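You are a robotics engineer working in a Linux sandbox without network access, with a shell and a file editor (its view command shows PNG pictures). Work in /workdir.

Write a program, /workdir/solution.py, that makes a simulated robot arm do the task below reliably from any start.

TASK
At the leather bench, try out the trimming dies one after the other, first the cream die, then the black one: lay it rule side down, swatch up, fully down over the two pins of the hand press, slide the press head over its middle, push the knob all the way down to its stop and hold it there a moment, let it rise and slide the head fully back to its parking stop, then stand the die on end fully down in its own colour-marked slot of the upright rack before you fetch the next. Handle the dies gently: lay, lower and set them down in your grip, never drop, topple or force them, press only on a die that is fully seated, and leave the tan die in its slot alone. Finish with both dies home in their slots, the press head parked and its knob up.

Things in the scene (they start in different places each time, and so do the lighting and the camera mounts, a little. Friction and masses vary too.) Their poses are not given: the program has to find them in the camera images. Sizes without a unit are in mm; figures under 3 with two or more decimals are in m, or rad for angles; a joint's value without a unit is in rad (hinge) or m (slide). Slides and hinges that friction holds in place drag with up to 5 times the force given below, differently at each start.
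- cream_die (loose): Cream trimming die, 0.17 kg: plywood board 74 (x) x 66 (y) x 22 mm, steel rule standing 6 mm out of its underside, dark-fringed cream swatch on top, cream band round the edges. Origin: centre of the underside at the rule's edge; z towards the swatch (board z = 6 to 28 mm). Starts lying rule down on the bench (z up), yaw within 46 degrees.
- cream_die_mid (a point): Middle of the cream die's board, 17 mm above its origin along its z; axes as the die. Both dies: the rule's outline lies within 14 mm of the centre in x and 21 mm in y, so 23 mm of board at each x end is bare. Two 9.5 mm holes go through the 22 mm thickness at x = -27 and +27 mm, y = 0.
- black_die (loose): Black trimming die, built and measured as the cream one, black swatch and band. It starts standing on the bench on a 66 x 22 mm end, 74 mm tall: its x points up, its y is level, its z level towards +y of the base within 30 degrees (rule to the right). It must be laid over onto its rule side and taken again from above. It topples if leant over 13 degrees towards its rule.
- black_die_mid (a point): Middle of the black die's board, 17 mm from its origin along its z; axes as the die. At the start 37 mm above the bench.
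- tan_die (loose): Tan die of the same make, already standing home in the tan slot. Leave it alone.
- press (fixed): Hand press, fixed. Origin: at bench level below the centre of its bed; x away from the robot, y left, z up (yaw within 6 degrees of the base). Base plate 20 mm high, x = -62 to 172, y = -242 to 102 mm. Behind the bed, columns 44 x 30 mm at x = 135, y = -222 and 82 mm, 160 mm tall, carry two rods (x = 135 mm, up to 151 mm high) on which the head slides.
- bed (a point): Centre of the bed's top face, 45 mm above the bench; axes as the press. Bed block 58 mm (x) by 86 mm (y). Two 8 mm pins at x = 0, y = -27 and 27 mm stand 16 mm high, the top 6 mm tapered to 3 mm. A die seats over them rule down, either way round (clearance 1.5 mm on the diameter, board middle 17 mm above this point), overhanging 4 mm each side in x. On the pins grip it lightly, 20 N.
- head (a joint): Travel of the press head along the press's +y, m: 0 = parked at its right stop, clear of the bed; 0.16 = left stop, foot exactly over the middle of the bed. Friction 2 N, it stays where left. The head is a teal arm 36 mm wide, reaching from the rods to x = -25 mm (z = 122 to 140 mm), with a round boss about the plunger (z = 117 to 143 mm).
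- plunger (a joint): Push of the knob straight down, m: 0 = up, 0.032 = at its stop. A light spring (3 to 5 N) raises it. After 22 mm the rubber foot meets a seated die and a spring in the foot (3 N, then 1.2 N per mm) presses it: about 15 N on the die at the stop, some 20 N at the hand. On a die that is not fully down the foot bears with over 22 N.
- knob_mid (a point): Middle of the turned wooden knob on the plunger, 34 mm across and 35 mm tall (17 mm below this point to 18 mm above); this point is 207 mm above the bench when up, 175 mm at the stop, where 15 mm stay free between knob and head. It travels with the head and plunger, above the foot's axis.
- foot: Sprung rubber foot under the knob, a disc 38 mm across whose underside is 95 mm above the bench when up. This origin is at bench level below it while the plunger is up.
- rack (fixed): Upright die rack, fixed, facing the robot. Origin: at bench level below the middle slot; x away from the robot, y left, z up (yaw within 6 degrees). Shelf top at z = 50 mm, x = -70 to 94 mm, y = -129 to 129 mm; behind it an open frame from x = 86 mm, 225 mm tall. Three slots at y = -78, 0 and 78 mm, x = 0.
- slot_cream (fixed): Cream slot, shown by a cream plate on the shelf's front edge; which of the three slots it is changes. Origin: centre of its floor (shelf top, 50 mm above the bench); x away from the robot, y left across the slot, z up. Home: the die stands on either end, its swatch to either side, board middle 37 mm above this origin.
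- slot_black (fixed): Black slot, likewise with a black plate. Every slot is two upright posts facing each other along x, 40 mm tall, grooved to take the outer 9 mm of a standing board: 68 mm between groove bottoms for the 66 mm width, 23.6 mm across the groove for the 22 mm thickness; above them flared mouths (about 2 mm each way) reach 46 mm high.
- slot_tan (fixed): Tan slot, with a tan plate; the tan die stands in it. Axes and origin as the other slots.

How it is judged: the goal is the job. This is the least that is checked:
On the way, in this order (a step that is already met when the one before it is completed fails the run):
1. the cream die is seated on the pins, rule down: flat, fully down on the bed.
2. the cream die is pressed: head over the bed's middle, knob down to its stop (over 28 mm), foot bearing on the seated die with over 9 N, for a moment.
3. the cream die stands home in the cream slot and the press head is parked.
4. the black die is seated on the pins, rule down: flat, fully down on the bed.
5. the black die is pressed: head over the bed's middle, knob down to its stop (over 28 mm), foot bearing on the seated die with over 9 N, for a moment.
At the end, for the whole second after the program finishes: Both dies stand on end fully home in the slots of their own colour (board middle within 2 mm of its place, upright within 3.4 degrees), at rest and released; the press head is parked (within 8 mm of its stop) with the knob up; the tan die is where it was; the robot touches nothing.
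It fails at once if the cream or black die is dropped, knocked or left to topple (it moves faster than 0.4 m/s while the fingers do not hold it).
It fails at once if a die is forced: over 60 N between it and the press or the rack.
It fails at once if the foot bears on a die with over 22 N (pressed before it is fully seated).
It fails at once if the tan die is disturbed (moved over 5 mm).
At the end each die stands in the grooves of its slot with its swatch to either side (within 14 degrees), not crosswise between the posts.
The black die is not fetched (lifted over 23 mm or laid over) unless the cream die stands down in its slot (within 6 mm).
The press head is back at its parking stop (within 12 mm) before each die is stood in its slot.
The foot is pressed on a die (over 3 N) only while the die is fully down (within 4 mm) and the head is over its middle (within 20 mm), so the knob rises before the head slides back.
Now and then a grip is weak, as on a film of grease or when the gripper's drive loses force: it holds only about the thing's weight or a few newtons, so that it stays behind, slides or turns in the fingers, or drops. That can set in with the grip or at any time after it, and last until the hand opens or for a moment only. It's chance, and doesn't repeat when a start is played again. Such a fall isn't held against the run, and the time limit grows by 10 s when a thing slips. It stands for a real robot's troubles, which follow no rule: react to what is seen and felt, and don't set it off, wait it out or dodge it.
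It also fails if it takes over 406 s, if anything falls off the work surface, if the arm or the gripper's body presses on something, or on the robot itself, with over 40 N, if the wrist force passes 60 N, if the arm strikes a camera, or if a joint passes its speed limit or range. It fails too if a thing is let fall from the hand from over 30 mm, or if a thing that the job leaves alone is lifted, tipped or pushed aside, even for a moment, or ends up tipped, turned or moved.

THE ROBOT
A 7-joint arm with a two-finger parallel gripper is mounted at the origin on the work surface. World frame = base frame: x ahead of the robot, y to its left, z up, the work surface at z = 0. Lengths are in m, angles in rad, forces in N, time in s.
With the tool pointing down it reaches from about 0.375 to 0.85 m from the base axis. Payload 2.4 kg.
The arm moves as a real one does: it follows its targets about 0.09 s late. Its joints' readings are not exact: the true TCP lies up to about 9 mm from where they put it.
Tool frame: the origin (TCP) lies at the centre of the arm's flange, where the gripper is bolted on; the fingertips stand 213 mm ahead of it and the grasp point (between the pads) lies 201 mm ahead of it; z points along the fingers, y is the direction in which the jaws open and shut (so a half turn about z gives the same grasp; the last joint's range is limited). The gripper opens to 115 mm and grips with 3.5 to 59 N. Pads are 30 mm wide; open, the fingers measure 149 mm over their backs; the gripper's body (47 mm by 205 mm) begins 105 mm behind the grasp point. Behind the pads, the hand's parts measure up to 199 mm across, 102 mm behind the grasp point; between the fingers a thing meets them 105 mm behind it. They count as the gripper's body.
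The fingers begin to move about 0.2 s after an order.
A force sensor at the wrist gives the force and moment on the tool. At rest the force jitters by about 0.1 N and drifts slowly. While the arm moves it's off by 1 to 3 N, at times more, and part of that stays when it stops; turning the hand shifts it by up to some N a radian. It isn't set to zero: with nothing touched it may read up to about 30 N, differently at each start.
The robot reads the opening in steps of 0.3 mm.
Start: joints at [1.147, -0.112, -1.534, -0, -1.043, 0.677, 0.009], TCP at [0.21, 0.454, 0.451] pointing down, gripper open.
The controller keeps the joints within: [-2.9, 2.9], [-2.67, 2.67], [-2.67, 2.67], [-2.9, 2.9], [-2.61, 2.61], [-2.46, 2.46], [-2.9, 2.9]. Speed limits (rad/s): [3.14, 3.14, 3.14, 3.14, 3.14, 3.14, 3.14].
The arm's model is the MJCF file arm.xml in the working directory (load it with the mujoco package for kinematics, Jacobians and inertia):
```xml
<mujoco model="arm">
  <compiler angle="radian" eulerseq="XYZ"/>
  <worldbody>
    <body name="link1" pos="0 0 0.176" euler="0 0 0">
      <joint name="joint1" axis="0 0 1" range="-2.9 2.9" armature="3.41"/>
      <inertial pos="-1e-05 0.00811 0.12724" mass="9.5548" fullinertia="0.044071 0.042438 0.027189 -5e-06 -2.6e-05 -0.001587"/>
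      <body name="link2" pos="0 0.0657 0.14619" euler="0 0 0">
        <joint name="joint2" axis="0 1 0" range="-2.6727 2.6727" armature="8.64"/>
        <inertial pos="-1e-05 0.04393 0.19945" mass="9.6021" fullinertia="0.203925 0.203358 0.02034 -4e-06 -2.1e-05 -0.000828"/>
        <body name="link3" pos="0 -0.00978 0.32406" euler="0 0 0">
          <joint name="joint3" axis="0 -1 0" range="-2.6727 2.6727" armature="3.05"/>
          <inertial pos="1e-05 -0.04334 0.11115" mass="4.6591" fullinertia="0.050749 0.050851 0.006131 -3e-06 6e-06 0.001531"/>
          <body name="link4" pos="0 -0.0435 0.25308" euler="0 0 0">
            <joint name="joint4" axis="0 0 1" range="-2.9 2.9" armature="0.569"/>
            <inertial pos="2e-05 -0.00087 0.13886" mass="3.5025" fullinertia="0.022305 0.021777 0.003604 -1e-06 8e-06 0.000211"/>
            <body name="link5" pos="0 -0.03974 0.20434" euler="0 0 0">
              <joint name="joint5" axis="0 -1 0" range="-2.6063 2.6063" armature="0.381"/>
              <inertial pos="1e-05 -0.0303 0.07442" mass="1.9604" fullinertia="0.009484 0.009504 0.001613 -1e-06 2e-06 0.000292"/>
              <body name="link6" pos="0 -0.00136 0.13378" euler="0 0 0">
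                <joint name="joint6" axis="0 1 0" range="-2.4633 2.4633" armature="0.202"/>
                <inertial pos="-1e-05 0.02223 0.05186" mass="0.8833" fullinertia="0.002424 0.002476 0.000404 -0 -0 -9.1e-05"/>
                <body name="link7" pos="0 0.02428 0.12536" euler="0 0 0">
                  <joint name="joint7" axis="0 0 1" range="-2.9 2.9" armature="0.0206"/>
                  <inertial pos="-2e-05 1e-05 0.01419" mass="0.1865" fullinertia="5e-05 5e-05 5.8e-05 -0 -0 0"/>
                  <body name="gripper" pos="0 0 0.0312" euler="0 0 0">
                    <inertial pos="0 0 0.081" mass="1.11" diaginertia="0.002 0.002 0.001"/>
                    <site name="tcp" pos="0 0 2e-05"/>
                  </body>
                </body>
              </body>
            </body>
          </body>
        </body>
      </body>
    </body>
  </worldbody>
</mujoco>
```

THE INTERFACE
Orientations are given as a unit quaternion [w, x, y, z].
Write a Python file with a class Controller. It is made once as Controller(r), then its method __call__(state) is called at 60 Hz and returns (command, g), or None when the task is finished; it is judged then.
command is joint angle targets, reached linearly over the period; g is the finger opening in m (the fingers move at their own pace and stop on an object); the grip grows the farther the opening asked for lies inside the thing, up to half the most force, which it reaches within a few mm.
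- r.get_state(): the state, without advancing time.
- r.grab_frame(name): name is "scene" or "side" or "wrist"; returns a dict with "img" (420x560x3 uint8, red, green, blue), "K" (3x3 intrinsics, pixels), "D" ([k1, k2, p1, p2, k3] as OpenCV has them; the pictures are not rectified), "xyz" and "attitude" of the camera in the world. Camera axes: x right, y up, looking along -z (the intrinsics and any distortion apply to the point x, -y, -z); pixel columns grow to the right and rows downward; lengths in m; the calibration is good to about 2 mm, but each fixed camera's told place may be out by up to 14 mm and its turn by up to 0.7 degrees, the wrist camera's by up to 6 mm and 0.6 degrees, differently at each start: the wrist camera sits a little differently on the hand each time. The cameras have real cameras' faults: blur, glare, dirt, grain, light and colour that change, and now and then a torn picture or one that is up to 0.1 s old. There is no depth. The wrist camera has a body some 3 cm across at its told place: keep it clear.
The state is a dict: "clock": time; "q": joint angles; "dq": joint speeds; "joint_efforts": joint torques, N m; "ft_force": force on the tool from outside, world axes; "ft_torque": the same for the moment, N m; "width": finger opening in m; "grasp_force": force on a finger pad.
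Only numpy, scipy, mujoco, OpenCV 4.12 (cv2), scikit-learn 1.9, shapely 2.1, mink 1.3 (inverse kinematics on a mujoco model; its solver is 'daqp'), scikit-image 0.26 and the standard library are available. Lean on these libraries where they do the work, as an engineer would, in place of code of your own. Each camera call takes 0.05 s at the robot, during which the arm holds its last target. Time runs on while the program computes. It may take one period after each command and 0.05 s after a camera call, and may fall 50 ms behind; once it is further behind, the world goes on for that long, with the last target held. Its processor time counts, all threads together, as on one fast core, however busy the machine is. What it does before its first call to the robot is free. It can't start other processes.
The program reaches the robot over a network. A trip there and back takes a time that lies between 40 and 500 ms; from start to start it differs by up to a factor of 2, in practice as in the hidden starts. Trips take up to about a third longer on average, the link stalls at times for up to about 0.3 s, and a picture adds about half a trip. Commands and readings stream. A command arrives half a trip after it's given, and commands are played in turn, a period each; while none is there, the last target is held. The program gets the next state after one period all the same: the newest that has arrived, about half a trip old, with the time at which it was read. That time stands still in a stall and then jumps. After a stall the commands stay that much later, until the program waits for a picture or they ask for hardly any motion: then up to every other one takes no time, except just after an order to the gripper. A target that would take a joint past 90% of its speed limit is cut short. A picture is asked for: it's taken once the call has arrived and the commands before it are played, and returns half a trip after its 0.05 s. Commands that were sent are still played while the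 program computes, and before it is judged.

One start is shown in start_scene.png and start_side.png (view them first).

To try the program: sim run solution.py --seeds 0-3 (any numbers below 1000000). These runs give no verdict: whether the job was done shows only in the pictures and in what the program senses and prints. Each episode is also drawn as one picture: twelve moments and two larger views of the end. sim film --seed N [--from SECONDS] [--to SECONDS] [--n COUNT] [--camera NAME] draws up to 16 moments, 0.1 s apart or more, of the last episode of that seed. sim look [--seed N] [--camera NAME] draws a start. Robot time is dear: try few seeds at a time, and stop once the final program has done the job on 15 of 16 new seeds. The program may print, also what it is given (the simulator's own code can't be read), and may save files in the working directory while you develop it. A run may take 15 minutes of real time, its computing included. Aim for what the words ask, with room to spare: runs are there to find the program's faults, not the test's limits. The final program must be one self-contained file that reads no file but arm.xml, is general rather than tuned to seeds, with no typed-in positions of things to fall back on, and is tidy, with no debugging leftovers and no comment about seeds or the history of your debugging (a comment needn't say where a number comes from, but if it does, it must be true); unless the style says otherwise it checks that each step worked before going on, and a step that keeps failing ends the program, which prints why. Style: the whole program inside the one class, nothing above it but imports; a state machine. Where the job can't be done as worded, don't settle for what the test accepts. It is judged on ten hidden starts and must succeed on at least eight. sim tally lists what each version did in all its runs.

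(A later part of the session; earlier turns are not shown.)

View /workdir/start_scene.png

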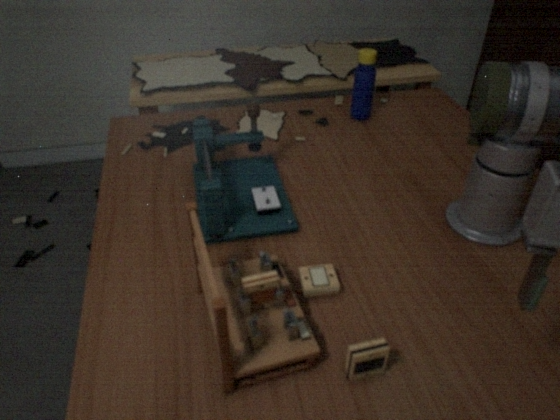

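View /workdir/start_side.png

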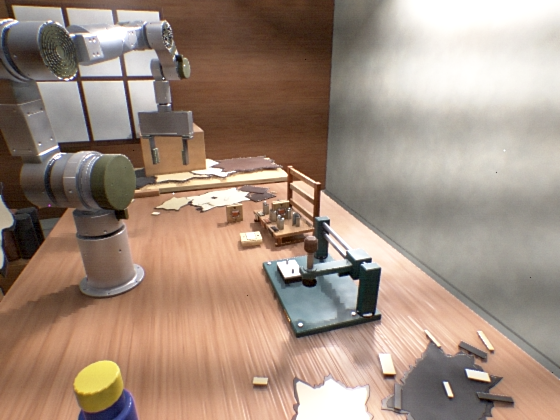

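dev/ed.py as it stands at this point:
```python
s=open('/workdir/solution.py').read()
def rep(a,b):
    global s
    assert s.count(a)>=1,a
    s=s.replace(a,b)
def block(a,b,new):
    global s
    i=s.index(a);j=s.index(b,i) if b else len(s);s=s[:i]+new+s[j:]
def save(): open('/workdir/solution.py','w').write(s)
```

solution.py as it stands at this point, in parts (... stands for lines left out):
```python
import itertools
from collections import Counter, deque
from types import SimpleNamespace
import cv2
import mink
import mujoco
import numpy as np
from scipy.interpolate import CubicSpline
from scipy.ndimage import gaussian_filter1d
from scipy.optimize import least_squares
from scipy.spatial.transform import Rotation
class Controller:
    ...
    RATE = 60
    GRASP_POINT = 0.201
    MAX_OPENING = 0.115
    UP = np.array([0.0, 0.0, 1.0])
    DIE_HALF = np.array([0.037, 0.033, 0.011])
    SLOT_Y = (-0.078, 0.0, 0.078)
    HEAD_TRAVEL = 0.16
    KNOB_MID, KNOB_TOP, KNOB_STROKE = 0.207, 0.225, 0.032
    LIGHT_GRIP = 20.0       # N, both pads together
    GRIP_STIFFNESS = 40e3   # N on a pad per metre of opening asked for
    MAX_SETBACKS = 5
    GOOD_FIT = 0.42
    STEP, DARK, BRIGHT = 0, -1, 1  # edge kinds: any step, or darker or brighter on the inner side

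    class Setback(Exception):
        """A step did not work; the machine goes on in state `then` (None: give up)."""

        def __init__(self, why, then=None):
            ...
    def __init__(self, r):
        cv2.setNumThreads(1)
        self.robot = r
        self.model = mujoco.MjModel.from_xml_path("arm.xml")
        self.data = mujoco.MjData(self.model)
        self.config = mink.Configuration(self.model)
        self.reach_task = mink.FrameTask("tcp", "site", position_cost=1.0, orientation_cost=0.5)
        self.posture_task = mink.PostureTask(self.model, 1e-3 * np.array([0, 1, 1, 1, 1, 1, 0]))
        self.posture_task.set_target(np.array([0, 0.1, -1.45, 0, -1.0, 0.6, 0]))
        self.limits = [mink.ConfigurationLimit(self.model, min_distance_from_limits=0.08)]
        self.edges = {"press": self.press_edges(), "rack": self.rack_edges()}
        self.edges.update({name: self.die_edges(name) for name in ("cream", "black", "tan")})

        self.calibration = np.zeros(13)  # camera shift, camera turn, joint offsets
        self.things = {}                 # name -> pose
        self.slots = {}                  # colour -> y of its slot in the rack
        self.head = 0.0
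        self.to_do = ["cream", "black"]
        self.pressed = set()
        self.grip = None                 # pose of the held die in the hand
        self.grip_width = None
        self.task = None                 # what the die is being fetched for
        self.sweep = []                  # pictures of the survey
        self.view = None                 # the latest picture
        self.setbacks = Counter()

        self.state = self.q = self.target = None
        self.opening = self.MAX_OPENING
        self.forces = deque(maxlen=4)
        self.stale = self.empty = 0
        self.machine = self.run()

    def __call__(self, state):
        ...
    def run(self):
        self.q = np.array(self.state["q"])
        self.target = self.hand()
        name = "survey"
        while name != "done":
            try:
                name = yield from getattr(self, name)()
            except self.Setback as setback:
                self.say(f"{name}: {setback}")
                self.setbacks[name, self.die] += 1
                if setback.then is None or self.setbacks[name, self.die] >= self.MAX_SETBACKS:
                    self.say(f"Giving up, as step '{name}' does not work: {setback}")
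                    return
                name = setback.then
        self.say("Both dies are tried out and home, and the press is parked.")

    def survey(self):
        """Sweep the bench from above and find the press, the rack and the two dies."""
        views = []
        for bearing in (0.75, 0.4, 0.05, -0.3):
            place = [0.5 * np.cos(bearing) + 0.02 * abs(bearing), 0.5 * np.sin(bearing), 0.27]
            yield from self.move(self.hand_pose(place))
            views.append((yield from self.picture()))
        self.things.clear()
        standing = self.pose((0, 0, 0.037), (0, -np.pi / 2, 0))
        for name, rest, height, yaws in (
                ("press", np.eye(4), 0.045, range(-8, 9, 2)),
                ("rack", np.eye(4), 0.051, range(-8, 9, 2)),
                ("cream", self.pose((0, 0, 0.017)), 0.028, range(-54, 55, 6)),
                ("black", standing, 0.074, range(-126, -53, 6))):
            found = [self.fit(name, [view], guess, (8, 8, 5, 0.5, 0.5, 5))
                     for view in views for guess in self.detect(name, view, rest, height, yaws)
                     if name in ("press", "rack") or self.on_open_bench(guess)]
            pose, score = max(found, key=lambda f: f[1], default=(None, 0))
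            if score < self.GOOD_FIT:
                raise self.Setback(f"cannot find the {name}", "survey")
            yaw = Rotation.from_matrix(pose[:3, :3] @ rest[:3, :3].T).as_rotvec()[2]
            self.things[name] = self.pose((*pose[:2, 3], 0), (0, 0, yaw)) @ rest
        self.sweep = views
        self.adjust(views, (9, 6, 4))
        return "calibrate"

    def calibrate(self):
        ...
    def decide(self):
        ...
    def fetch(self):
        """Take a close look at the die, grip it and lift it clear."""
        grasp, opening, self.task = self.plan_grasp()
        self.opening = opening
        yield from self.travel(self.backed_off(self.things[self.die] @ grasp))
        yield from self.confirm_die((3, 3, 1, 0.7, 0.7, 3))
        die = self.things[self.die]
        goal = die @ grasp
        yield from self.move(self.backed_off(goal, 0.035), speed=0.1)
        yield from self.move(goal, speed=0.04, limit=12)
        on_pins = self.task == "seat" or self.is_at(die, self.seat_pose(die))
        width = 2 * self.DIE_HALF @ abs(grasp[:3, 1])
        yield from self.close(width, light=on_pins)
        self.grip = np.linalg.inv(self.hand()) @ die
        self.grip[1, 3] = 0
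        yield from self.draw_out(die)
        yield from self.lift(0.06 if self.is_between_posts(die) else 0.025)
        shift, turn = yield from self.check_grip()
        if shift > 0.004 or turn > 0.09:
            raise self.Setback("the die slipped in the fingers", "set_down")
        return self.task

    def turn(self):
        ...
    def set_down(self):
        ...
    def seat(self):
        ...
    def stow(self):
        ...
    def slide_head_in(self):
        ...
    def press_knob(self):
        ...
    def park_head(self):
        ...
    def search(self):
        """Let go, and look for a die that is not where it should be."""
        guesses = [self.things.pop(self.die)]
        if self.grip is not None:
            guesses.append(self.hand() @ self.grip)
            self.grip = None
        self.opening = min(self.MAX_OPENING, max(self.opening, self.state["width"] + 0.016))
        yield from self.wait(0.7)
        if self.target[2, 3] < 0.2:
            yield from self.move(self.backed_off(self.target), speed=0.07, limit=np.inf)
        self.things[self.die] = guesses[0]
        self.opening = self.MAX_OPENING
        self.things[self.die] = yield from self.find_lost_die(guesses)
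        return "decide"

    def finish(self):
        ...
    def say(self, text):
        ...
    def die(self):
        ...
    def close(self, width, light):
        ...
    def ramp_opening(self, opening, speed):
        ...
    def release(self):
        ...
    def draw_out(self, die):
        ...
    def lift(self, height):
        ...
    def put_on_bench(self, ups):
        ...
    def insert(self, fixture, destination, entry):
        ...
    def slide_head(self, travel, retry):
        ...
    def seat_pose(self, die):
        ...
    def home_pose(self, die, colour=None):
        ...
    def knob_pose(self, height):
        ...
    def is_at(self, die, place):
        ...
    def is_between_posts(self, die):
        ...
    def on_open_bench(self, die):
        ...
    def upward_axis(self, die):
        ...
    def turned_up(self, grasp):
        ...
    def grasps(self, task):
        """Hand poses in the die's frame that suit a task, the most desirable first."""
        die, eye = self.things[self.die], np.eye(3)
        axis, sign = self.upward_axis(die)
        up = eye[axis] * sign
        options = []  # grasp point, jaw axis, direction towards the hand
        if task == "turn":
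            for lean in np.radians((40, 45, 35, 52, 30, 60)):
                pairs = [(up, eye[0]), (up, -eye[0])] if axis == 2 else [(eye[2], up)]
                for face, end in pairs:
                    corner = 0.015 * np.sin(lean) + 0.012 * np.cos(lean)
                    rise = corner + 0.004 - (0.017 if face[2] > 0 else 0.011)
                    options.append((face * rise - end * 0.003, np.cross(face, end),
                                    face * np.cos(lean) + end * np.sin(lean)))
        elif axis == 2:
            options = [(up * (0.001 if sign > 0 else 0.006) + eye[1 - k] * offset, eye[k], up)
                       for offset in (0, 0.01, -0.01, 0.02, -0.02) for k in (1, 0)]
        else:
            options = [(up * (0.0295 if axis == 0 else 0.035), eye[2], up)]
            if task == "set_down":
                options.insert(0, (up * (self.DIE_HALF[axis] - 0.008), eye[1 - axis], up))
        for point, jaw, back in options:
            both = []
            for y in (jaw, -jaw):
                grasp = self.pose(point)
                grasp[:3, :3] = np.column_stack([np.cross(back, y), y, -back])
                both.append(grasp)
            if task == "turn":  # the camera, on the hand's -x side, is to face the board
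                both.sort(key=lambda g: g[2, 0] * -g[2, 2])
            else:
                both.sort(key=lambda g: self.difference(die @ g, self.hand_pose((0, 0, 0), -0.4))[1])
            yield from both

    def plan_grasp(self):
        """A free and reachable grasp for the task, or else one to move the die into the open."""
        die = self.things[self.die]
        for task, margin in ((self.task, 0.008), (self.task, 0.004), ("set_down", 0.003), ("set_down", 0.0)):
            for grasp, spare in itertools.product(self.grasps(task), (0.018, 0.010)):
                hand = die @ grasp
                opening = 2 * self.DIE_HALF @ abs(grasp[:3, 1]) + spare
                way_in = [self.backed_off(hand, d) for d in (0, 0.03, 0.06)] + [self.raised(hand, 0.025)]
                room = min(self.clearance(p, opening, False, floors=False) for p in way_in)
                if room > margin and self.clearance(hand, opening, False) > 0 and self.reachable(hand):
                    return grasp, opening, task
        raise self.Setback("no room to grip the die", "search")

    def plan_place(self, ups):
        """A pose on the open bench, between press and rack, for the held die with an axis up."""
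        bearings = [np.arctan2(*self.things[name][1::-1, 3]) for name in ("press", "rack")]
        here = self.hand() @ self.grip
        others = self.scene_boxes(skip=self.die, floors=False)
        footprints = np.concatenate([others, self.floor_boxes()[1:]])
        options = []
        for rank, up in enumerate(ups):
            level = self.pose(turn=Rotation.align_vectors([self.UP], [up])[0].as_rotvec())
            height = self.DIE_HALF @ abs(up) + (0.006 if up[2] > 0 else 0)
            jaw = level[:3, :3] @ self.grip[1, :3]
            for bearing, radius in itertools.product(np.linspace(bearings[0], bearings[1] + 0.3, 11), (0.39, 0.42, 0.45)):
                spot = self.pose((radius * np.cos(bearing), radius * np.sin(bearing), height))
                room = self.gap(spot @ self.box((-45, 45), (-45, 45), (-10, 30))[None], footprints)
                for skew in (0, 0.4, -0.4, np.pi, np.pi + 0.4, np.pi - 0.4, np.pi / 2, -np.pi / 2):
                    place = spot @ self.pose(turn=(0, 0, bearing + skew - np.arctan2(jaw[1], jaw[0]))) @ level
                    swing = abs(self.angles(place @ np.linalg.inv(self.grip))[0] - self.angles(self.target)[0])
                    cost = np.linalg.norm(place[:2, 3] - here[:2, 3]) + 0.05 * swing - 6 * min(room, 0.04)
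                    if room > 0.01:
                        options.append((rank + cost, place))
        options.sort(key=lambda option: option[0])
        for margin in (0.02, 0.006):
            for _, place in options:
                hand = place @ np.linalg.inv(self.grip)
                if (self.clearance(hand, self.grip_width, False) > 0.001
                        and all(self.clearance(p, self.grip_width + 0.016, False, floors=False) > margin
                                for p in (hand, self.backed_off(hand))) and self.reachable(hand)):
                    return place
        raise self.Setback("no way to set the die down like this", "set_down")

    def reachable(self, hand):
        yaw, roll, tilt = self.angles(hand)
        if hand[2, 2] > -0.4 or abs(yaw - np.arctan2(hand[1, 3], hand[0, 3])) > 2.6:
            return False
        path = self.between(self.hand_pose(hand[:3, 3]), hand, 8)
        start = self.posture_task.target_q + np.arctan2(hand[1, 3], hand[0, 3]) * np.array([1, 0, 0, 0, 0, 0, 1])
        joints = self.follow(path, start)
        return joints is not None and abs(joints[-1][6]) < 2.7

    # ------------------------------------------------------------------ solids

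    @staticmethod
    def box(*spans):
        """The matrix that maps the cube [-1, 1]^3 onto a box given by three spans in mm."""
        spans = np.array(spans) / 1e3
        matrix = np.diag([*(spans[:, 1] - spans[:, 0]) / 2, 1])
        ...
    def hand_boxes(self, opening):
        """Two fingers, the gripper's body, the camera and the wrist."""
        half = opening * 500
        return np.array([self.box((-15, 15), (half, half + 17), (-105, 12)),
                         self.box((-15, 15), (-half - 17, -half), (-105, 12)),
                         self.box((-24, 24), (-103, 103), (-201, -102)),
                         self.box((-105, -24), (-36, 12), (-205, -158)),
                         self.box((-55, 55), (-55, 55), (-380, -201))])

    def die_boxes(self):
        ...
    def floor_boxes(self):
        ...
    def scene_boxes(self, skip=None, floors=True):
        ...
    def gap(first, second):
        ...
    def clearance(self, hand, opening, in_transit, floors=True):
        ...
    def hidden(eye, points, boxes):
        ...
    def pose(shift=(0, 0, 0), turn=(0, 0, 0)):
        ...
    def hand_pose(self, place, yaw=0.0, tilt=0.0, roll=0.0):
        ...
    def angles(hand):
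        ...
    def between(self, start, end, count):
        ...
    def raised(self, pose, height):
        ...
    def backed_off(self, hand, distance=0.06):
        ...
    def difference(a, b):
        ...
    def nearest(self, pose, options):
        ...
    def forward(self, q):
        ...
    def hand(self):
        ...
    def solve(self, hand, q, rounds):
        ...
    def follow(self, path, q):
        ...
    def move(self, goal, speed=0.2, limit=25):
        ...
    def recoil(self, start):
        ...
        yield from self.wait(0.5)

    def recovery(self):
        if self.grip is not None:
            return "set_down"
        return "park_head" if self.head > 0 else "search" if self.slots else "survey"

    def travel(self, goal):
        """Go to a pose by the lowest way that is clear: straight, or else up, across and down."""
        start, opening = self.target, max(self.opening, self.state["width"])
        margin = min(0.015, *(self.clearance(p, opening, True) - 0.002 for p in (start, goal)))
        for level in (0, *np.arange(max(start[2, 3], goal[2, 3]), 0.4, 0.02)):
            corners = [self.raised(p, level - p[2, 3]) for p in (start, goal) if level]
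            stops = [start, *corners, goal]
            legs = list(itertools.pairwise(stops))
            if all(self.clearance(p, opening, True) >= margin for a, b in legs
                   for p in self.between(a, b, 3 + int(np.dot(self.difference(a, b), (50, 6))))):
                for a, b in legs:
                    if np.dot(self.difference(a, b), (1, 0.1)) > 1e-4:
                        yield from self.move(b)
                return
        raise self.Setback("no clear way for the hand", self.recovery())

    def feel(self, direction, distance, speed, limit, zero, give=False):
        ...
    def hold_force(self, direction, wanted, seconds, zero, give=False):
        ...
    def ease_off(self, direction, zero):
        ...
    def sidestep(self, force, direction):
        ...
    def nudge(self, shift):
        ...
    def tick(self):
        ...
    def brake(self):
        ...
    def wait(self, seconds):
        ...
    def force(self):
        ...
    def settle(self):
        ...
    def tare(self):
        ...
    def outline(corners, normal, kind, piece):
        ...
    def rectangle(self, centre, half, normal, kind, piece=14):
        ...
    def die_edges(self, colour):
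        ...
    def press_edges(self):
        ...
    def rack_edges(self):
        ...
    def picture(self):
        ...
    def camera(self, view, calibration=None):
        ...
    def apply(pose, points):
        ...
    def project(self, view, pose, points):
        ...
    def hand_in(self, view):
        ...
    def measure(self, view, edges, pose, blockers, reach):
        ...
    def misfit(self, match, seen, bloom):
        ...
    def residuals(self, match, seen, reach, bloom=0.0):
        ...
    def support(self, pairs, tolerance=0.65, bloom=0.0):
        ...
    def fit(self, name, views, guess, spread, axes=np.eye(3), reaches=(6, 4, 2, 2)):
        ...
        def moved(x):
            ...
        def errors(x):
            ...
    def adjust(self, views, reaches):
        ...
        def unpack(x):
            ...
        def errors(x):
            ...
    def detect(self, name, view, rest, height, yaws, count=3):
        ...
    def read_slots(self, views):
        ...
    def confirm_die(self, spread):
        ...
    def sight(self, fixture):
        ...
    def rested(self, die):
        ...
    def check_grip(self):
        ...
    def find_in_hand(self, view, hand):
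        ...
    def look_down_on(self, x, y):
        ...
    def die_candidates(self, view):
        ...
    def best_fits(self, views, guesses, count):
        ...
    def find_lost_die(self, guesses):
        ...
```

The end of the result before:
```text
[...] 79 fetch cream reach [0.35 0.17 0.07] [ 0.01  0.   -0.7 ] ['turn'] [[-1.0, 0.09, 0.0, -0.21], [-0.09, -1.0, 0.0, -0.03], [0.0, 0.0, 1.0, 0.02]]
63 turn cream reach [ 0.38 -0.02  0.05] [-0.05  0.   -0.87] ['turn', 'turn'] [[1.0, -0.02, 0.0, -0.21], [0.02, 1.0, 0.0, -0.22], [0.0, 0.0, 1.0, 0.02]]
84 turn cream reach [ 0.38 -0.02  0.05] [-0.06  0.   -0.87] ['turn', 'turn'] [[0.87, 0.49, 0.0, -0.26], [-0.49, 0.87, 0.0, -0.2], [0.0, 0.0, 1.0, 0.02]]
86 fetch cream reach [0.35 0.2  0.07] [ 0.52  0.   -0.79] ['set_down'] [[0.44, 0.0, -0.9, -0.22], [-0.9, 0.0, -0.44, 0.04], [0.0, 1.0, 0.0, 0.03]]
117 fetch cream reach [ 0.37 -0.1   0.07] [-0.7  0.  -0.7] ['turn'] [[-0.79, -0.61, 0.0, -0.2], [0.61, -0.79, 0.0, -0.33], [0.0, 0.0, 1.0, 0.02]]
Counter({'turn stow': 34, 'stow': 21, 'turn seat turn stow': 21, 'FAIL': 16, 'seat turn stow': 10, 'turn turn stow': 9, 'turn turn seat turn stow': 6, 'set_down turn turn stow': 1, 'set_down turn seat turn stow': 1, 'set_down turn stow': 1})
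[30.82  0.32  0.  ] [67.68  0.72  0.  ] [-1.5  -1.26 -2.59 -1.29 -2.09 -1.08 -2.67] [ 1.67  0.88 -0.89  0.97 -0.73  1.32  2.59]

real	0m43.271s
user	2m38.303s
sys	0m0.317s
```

```bash
cd /workdir; export OMP_NUM_THREADS=1 OPENBLAS_NUM_THREADS=1; python - <<'E'
import sys;sys.path.insert(0,'dev')
from ed import *
block("    def reachable","    # ------------------------------------------------------------------ solids",'''    def reachable(self, hand):
        """Whether the arm can get to a pose and back off from it well within its joints' ranges."""
        bearing = np.arctan2(hand[1, 3], hand[0, 3])
        if hand[2, 2] > -0.4 or abs(self.angles(hand)[0] - bearing) > 2.6:
            return False
        outside = self.backed_off(hand, 0.085)
        path = self.between(self.hand_pose(outside[:3, 3]), outside, 8) + self.between(outside, hand, 3)
        joints = self.follow(path, self.posture_task.target_q + bearing * np.array([1, 0, 0, 0, 0, 0, 1]))
        return joints is not None and (abs(joints[-3:]) < self.COMFORTABLE_JOINTS).all()

''')
rep("    MAX_SETBACKS","    COMFORTABLE_JOINTS = (2.0, 1.5, 2.35, 1.2, 2.0, 2.0, 2.65)\n    MAX_SETBACKS")
block("    def travel(","    def feel(",'''    def routes(self, start, goal):
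        """Ways between two poses, best first: straight, over the top, and over the top upright."""
        yield [start, goal]
        for upright, level in itertools.product((False, True), np.arange(max(start[2, 3], goal[2, 3]), 0.36, 0.02)):
            a, b = (self.raised(p, level - p[2, 3]) for p in (start, goal))
            middle = [self.hand_pose(p[:3, 3], self.angles(p)[0]) for p in (a, b) if upright]
            yield [start, a, *middle, b, goal]

    def travel(self, goal):
        """Go to a pose by the first route that is clear and that the arm can follow."""
        opening = max(self.opening, self.state["width"])
        margin = min(0.015, *(self.clearance(p, opening, True) - 0.002 for p in (self.target, goal)))
        for route in self.routes(self.target, goal):
            legs = [(a, b, np.dot(self.difference(a, b), (50, 6))) for a, b in itertools.pairwise(route)]
            path = [p for a, b, size in legs for p in self.between(a, b, 2 + int(size))]
            if all(self.clearance(p, opening, True) >= margin for p in path) and self.follow(path, self.q) is not None:
                for _, stop, size in legs:
                    if size > 0.005:
                        yield from self.move(stop)
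                return
        raise self.Setback("no clear way for the hand", self.recovery())

''')
rep("for lean in np.radians((40, 45, 35, 52, 30, 60)):","for offset, lean in itertools.product((-0.003, 0.015), np.radians((40, 45, 35, 52, 30, 60))):")
rep("face * rise - end * 0.003","face * rise + end * offset")
rep("self.box((-55, 55), (-55, 55), (-380, -201))])","self.box((-50, 50), (-50, 50), (-290, -201)),\n                         self.box((-75, 75), (-75, 75), (-400, -290))])")
rep("the camera and the wrist.","the camera and the two wrist links.")
save()
E
time python dev/plan.py 160
```

```text
82 fetch black no clear way for the hand ['seat', 'turn', 'stow'] [[-0.0, 0.86, 0.51, -0.15], [-0.0, -0.51, 0.86, 0.16], [1.0, 0.0, 0.0, 0.04]]
Counter({'seat turn stow turn seat turn stow': 140, 'seat turn stow set_down turn seat turn stow': 19, 'FAIL': 1})
[87.45  1.09  0.  ] [104.02   1.42   0.  ] [-1.16 -0.98 -2.59 -0.78 -1.46 -0.41 -2.52] [ 1.26  1.18 -0.49  0.87 -0.64  1.76  2.65]
30 set_down cream loop ['set_down', 'set_down', 'set_down', 'set_down', 'set_down', 'set_down', 'set_down', 'set_down', 'set_down', 'set_down', 'set_down', 'set_down', 'set_down', 'set_down', 'set_down'] [[0.0, -0.36, -0.93, -0.22], [0.0, 0.93, -0.36, -0.0], [1.0, 0.0, 0.0, 0.04]]
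39 set_down cream loop ['set_down', 'set_down', 'set_down', 'set_down', 'set_down', 'set_down', 'set_down', 'set_down', 'set_down', 'set_down', 'set_down', 'set_down', 'set_down', 'set_down', 'set_down'] [[0.0, -0.12, -0.99, -0.23], [0.0, 0.99, -0.12, -0.12], [1.0, 0.0, 0.0, 0.04]]
86 set_down cream loop ['set_down', 'set_down', 'set_down', 'set_down', 'set_down', 'set_down', 'set_down', 'set_down', 'set_down', 'set_down', 'set_down', 'set_down', 'set_down', 'set_down', 'set_down'] [[0.44, 0.0, -0.9, -0.22], [-0.9, 0.0, -0.44, 0.04], [0.0, 1.0, 0.0, 0.03]]
7 set_down cream loop ['set_down', 'set_down', 'set_down', 'set_down', 'set_down', 'set_down', 'set_down', 'set_down', 'set_down', 'set_down', 'set_down', 'set_down', 'set_down', 'set_down', 'set_down'] [[-0.99, -0.11, -0.0, -0.17], [-0.11, 0.99, -0.0, -0.09], [0.0, 0.0, -1.0, 0.01]]
132 set_down cream loop ['set_down', 'set_down', 'set_down', 'set_down', 'set_down', 'set_down', 'set_down', 'set_down', 'set_down', 'set_down', 'set_down', 'set_down', 'set_down', 'set_down', 'set_down'] [[0.17, 0.0, -0.99, -0.23], [-0.99, 0.0, -0.17, -0.13], [0.0, 1.0, 0.0, 0.03]]
11 set_down cream loop ['set_down', 'set_down', 'set_down', 'set_down', 'set_down', 'set_down', 'set_down', 'set_down', 'set_down', 'set_down', 'set_down', 'set_down', 'set_down', 'set_down', 'set_down'] [[0.0, -0.41, -0.91, -0.23], [0.0, 0.91, -0.41, 0.04], [1.0, 0.0, 0.0, 0.04]]
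15 set_down cream loop ['set_down', 'set_down', 'set_down', 'set_down', 'set_down', 'set_down', 'set_down', 'set_down', 'set_down', 'set_down', 'set_down', 'set_down', 'set_down', 'set_down', 'set_down'] [[0.65, 0.0, -0.76, -0.26], [-0.76, 0.0, -0.65, 0.02], [0.0, 1.0, 0.0, 0.03]]
104 set_down cream loop ['set_down', 'set_down', 'set_down', 'set_down', 'set_down', 'set_down', 'set_down', 'set_down', 'set_down', 'set_down', 'set_down', 'set_down', 'set_down', 'set_down', 'set_down'] [[0.13, 0.0, -0.99, -0.22], [-0.99, 0.0, -0.13, -0.11], [0.0, 1.0, 0.0, 0.03]]
141 set_down cream loop ['set_down', 'set_down', 'set_down', 'set_down', 'set_down', 'set_down', 'set_down', 'set_down', 'set_down', 'set_down', 'set_down', 'set_down', 'set_down', 'set_down', 'set_down'] [[-0.14, 0.0, -0.99, -0.22], [-0.99, -0.0, 0.14, -0.25], [0.0, 1.0, 0.0, 0.03]]
Counter({'turn stow': 40, 'stow': 25, 'turn turn stow': 22, 'turn seat turn stow': 21, 'seat turn stow': 13, 'set_down turn stow': 9, 'FAIL': 9, 'turn turn seat turn stow': 9, 'set_down turn turn stow': 6, 'set_down turn seat turn stow': 4, 'set_down turn turn seat turn stow': 2})
[32.2   0.46  0.  ] [73.68  1.58  0.  ] [-1.5  -1.09 -2.59 -0.86 -1.66 -0.5  -2.63] [ 1.67  1.09 -0.62  0.86 -0.76  1.57  2.64]

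real	1m24.048s
user	5m16.965s
sys	0m0.430s
```

```bash
cd /workdir; export OMP_NUM_THREADS=1 OPENBLAS_NUM_THREADS=1; python - <<'E'
import sys;sys.path.insert(0,'dev')
from ed import *
block("    def travel(","    def feel(",'''    def route_to(self, goal, opening):
        """The stops of the first route that is clear and that the arm can follow, or None."""
        margin = min(0.015, *(self.clearance(p, opening, True) - 0.002 for p in (self.target, goal)))
        for route in self.routes(self.target, goal):
            legs = [(a, b, np.dot(self.difference(a, b), (50, 6))) for a, b in itertools.pairwise(route)]
            path = [p for a, b, size in legs for p in self.between(a, b, 2 + int(size))]
            if all(self.clearance(p, opening, True) >= margin for p in path):
                joints = self.follow(path, self.q)
                if joints is not None and (abs(joints) - 0.1 < np.maximum(self.COMFORTABLE_JOINTS, abs(self.q))).all():
                    return [stop for _, stop, size in legs if size > 0.005]
        return None

    def travel(self, goal):
        stops = self.route_to(goal, max(self.opening, self.state["width"]))
        if stops is None:
            raise self.Setback("no clear way for the hand", self.recovery())
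        for stop in stops:
            yield from self.move(stop)

''')
rep('''                if room > margin and self.clearance(hand, opening, False) > 0 and self.reachable(hand):
''','''                if (room > margin and self.clearance(hand, opening, False) > 0 and self.reachable(hand)
                        and self.route_to(self.backed_off(hand), self.MAX_OPENING) is not None):
'''.replace("self.MAX_OPENING","opening"))
rep('''            jaw = level[:3, :3] @ self.grip[1, :3]
''','''            turning_axis = level[:3, 0 if up[1] else 1]  # points at the robot, for an easy next grip
''')
rep("for skew in (0, 0.4, -0.4, np.pi, np.pi + 0.4, np.pi - 0.4, np.pi / 2, -np.pi / 2):","for skew, side in itertools.product((0, 0.4, -0.4, np.pi / 2), (0, np.pi)):")
rep("bearing + skew - np.arctan2(jaw[1], jaw[0]))) @ level","bearing + skew + side - np.arctan2(*turning_axis[1::-1]))) @ level")
rep("+ 0.05 * swing - 6 * min(room, 0.04)","+ 0.05 * swing + 0.12 * skew ** 2 - 6 * min(room, 0.04)")
rep("(0.39, 0.42, 0.45)","(0.40, 0.425, 0.45)")
rep('''        grasp, opening, self.task = self.plan_grasp()
''','''        grasp, opening, task = self.plan_grasp()
        if task != self.task:
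            self.count_setback("make room", "the die lies badly for the next grip")
            self.task = task
''')
block("            except self.Setback as setback:","    def survey",'''            except self.Setback as setback:
                self.say(f"{name}: {setback}")
                self.setbacks[name, self.die] += 1
                if setback.then is None or self.setbacks[name, self.die] >= self.MAX_SETBACKS:
                    self.say(f"Giving up, as step '{name}' does not work: {setback}")
                    return
                name = setback.then
        self.say("Both dies are tried out and home, and the press is parked.")

''')
rep('''            self.count_setback("make room", "the die lies badly for the next grip")
''','''            self.setbacks["room", self.die] += 1
            if self.setbacks["room", self.die] >= self.MAX_SETBACKS:
                raise self.Setback("moving the die does not make room for the grip")
''')
save()
E
time python dev/plan.py 160 | cut -c1-250
```

```text
Counter({'seat turn stow turn seat turn stow': 141, 'seat turn stow set_down turn seat turn stow': 19})
[86.65  1.36  0.  ] [100.56   3.12   0.  ] [-1.25 -1.1  -2.44 -0.76 -1.46 -0.16 -2.47] [ 1.3   1.18 -0.49  0.86 -0.64  1.76  2.65]
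Counter({'turn stow': 40, 'stow': 25, 'turn turn stow': 22, 'turn seat turn stow': 21, 'seat turn stow': 13, 'set_down turn turn stow': 11, 'set_down turn stow': 9, 'turn turn seat turn stow': 9, 'set_down turn seat turn stow': 7, 'set_down turn turn
[32.8   0.65  0.  ] [73.07  1.88  0.  ] [-1.5  -1.15 -2.45 -0.82 -1.56 -0.19 -2.63] [ 1.72  1.11 -0.62  0.86 -0.76  1.57  2.64]

real	1m27.065s
user	5m28.410s
sys	0m0.363s
```

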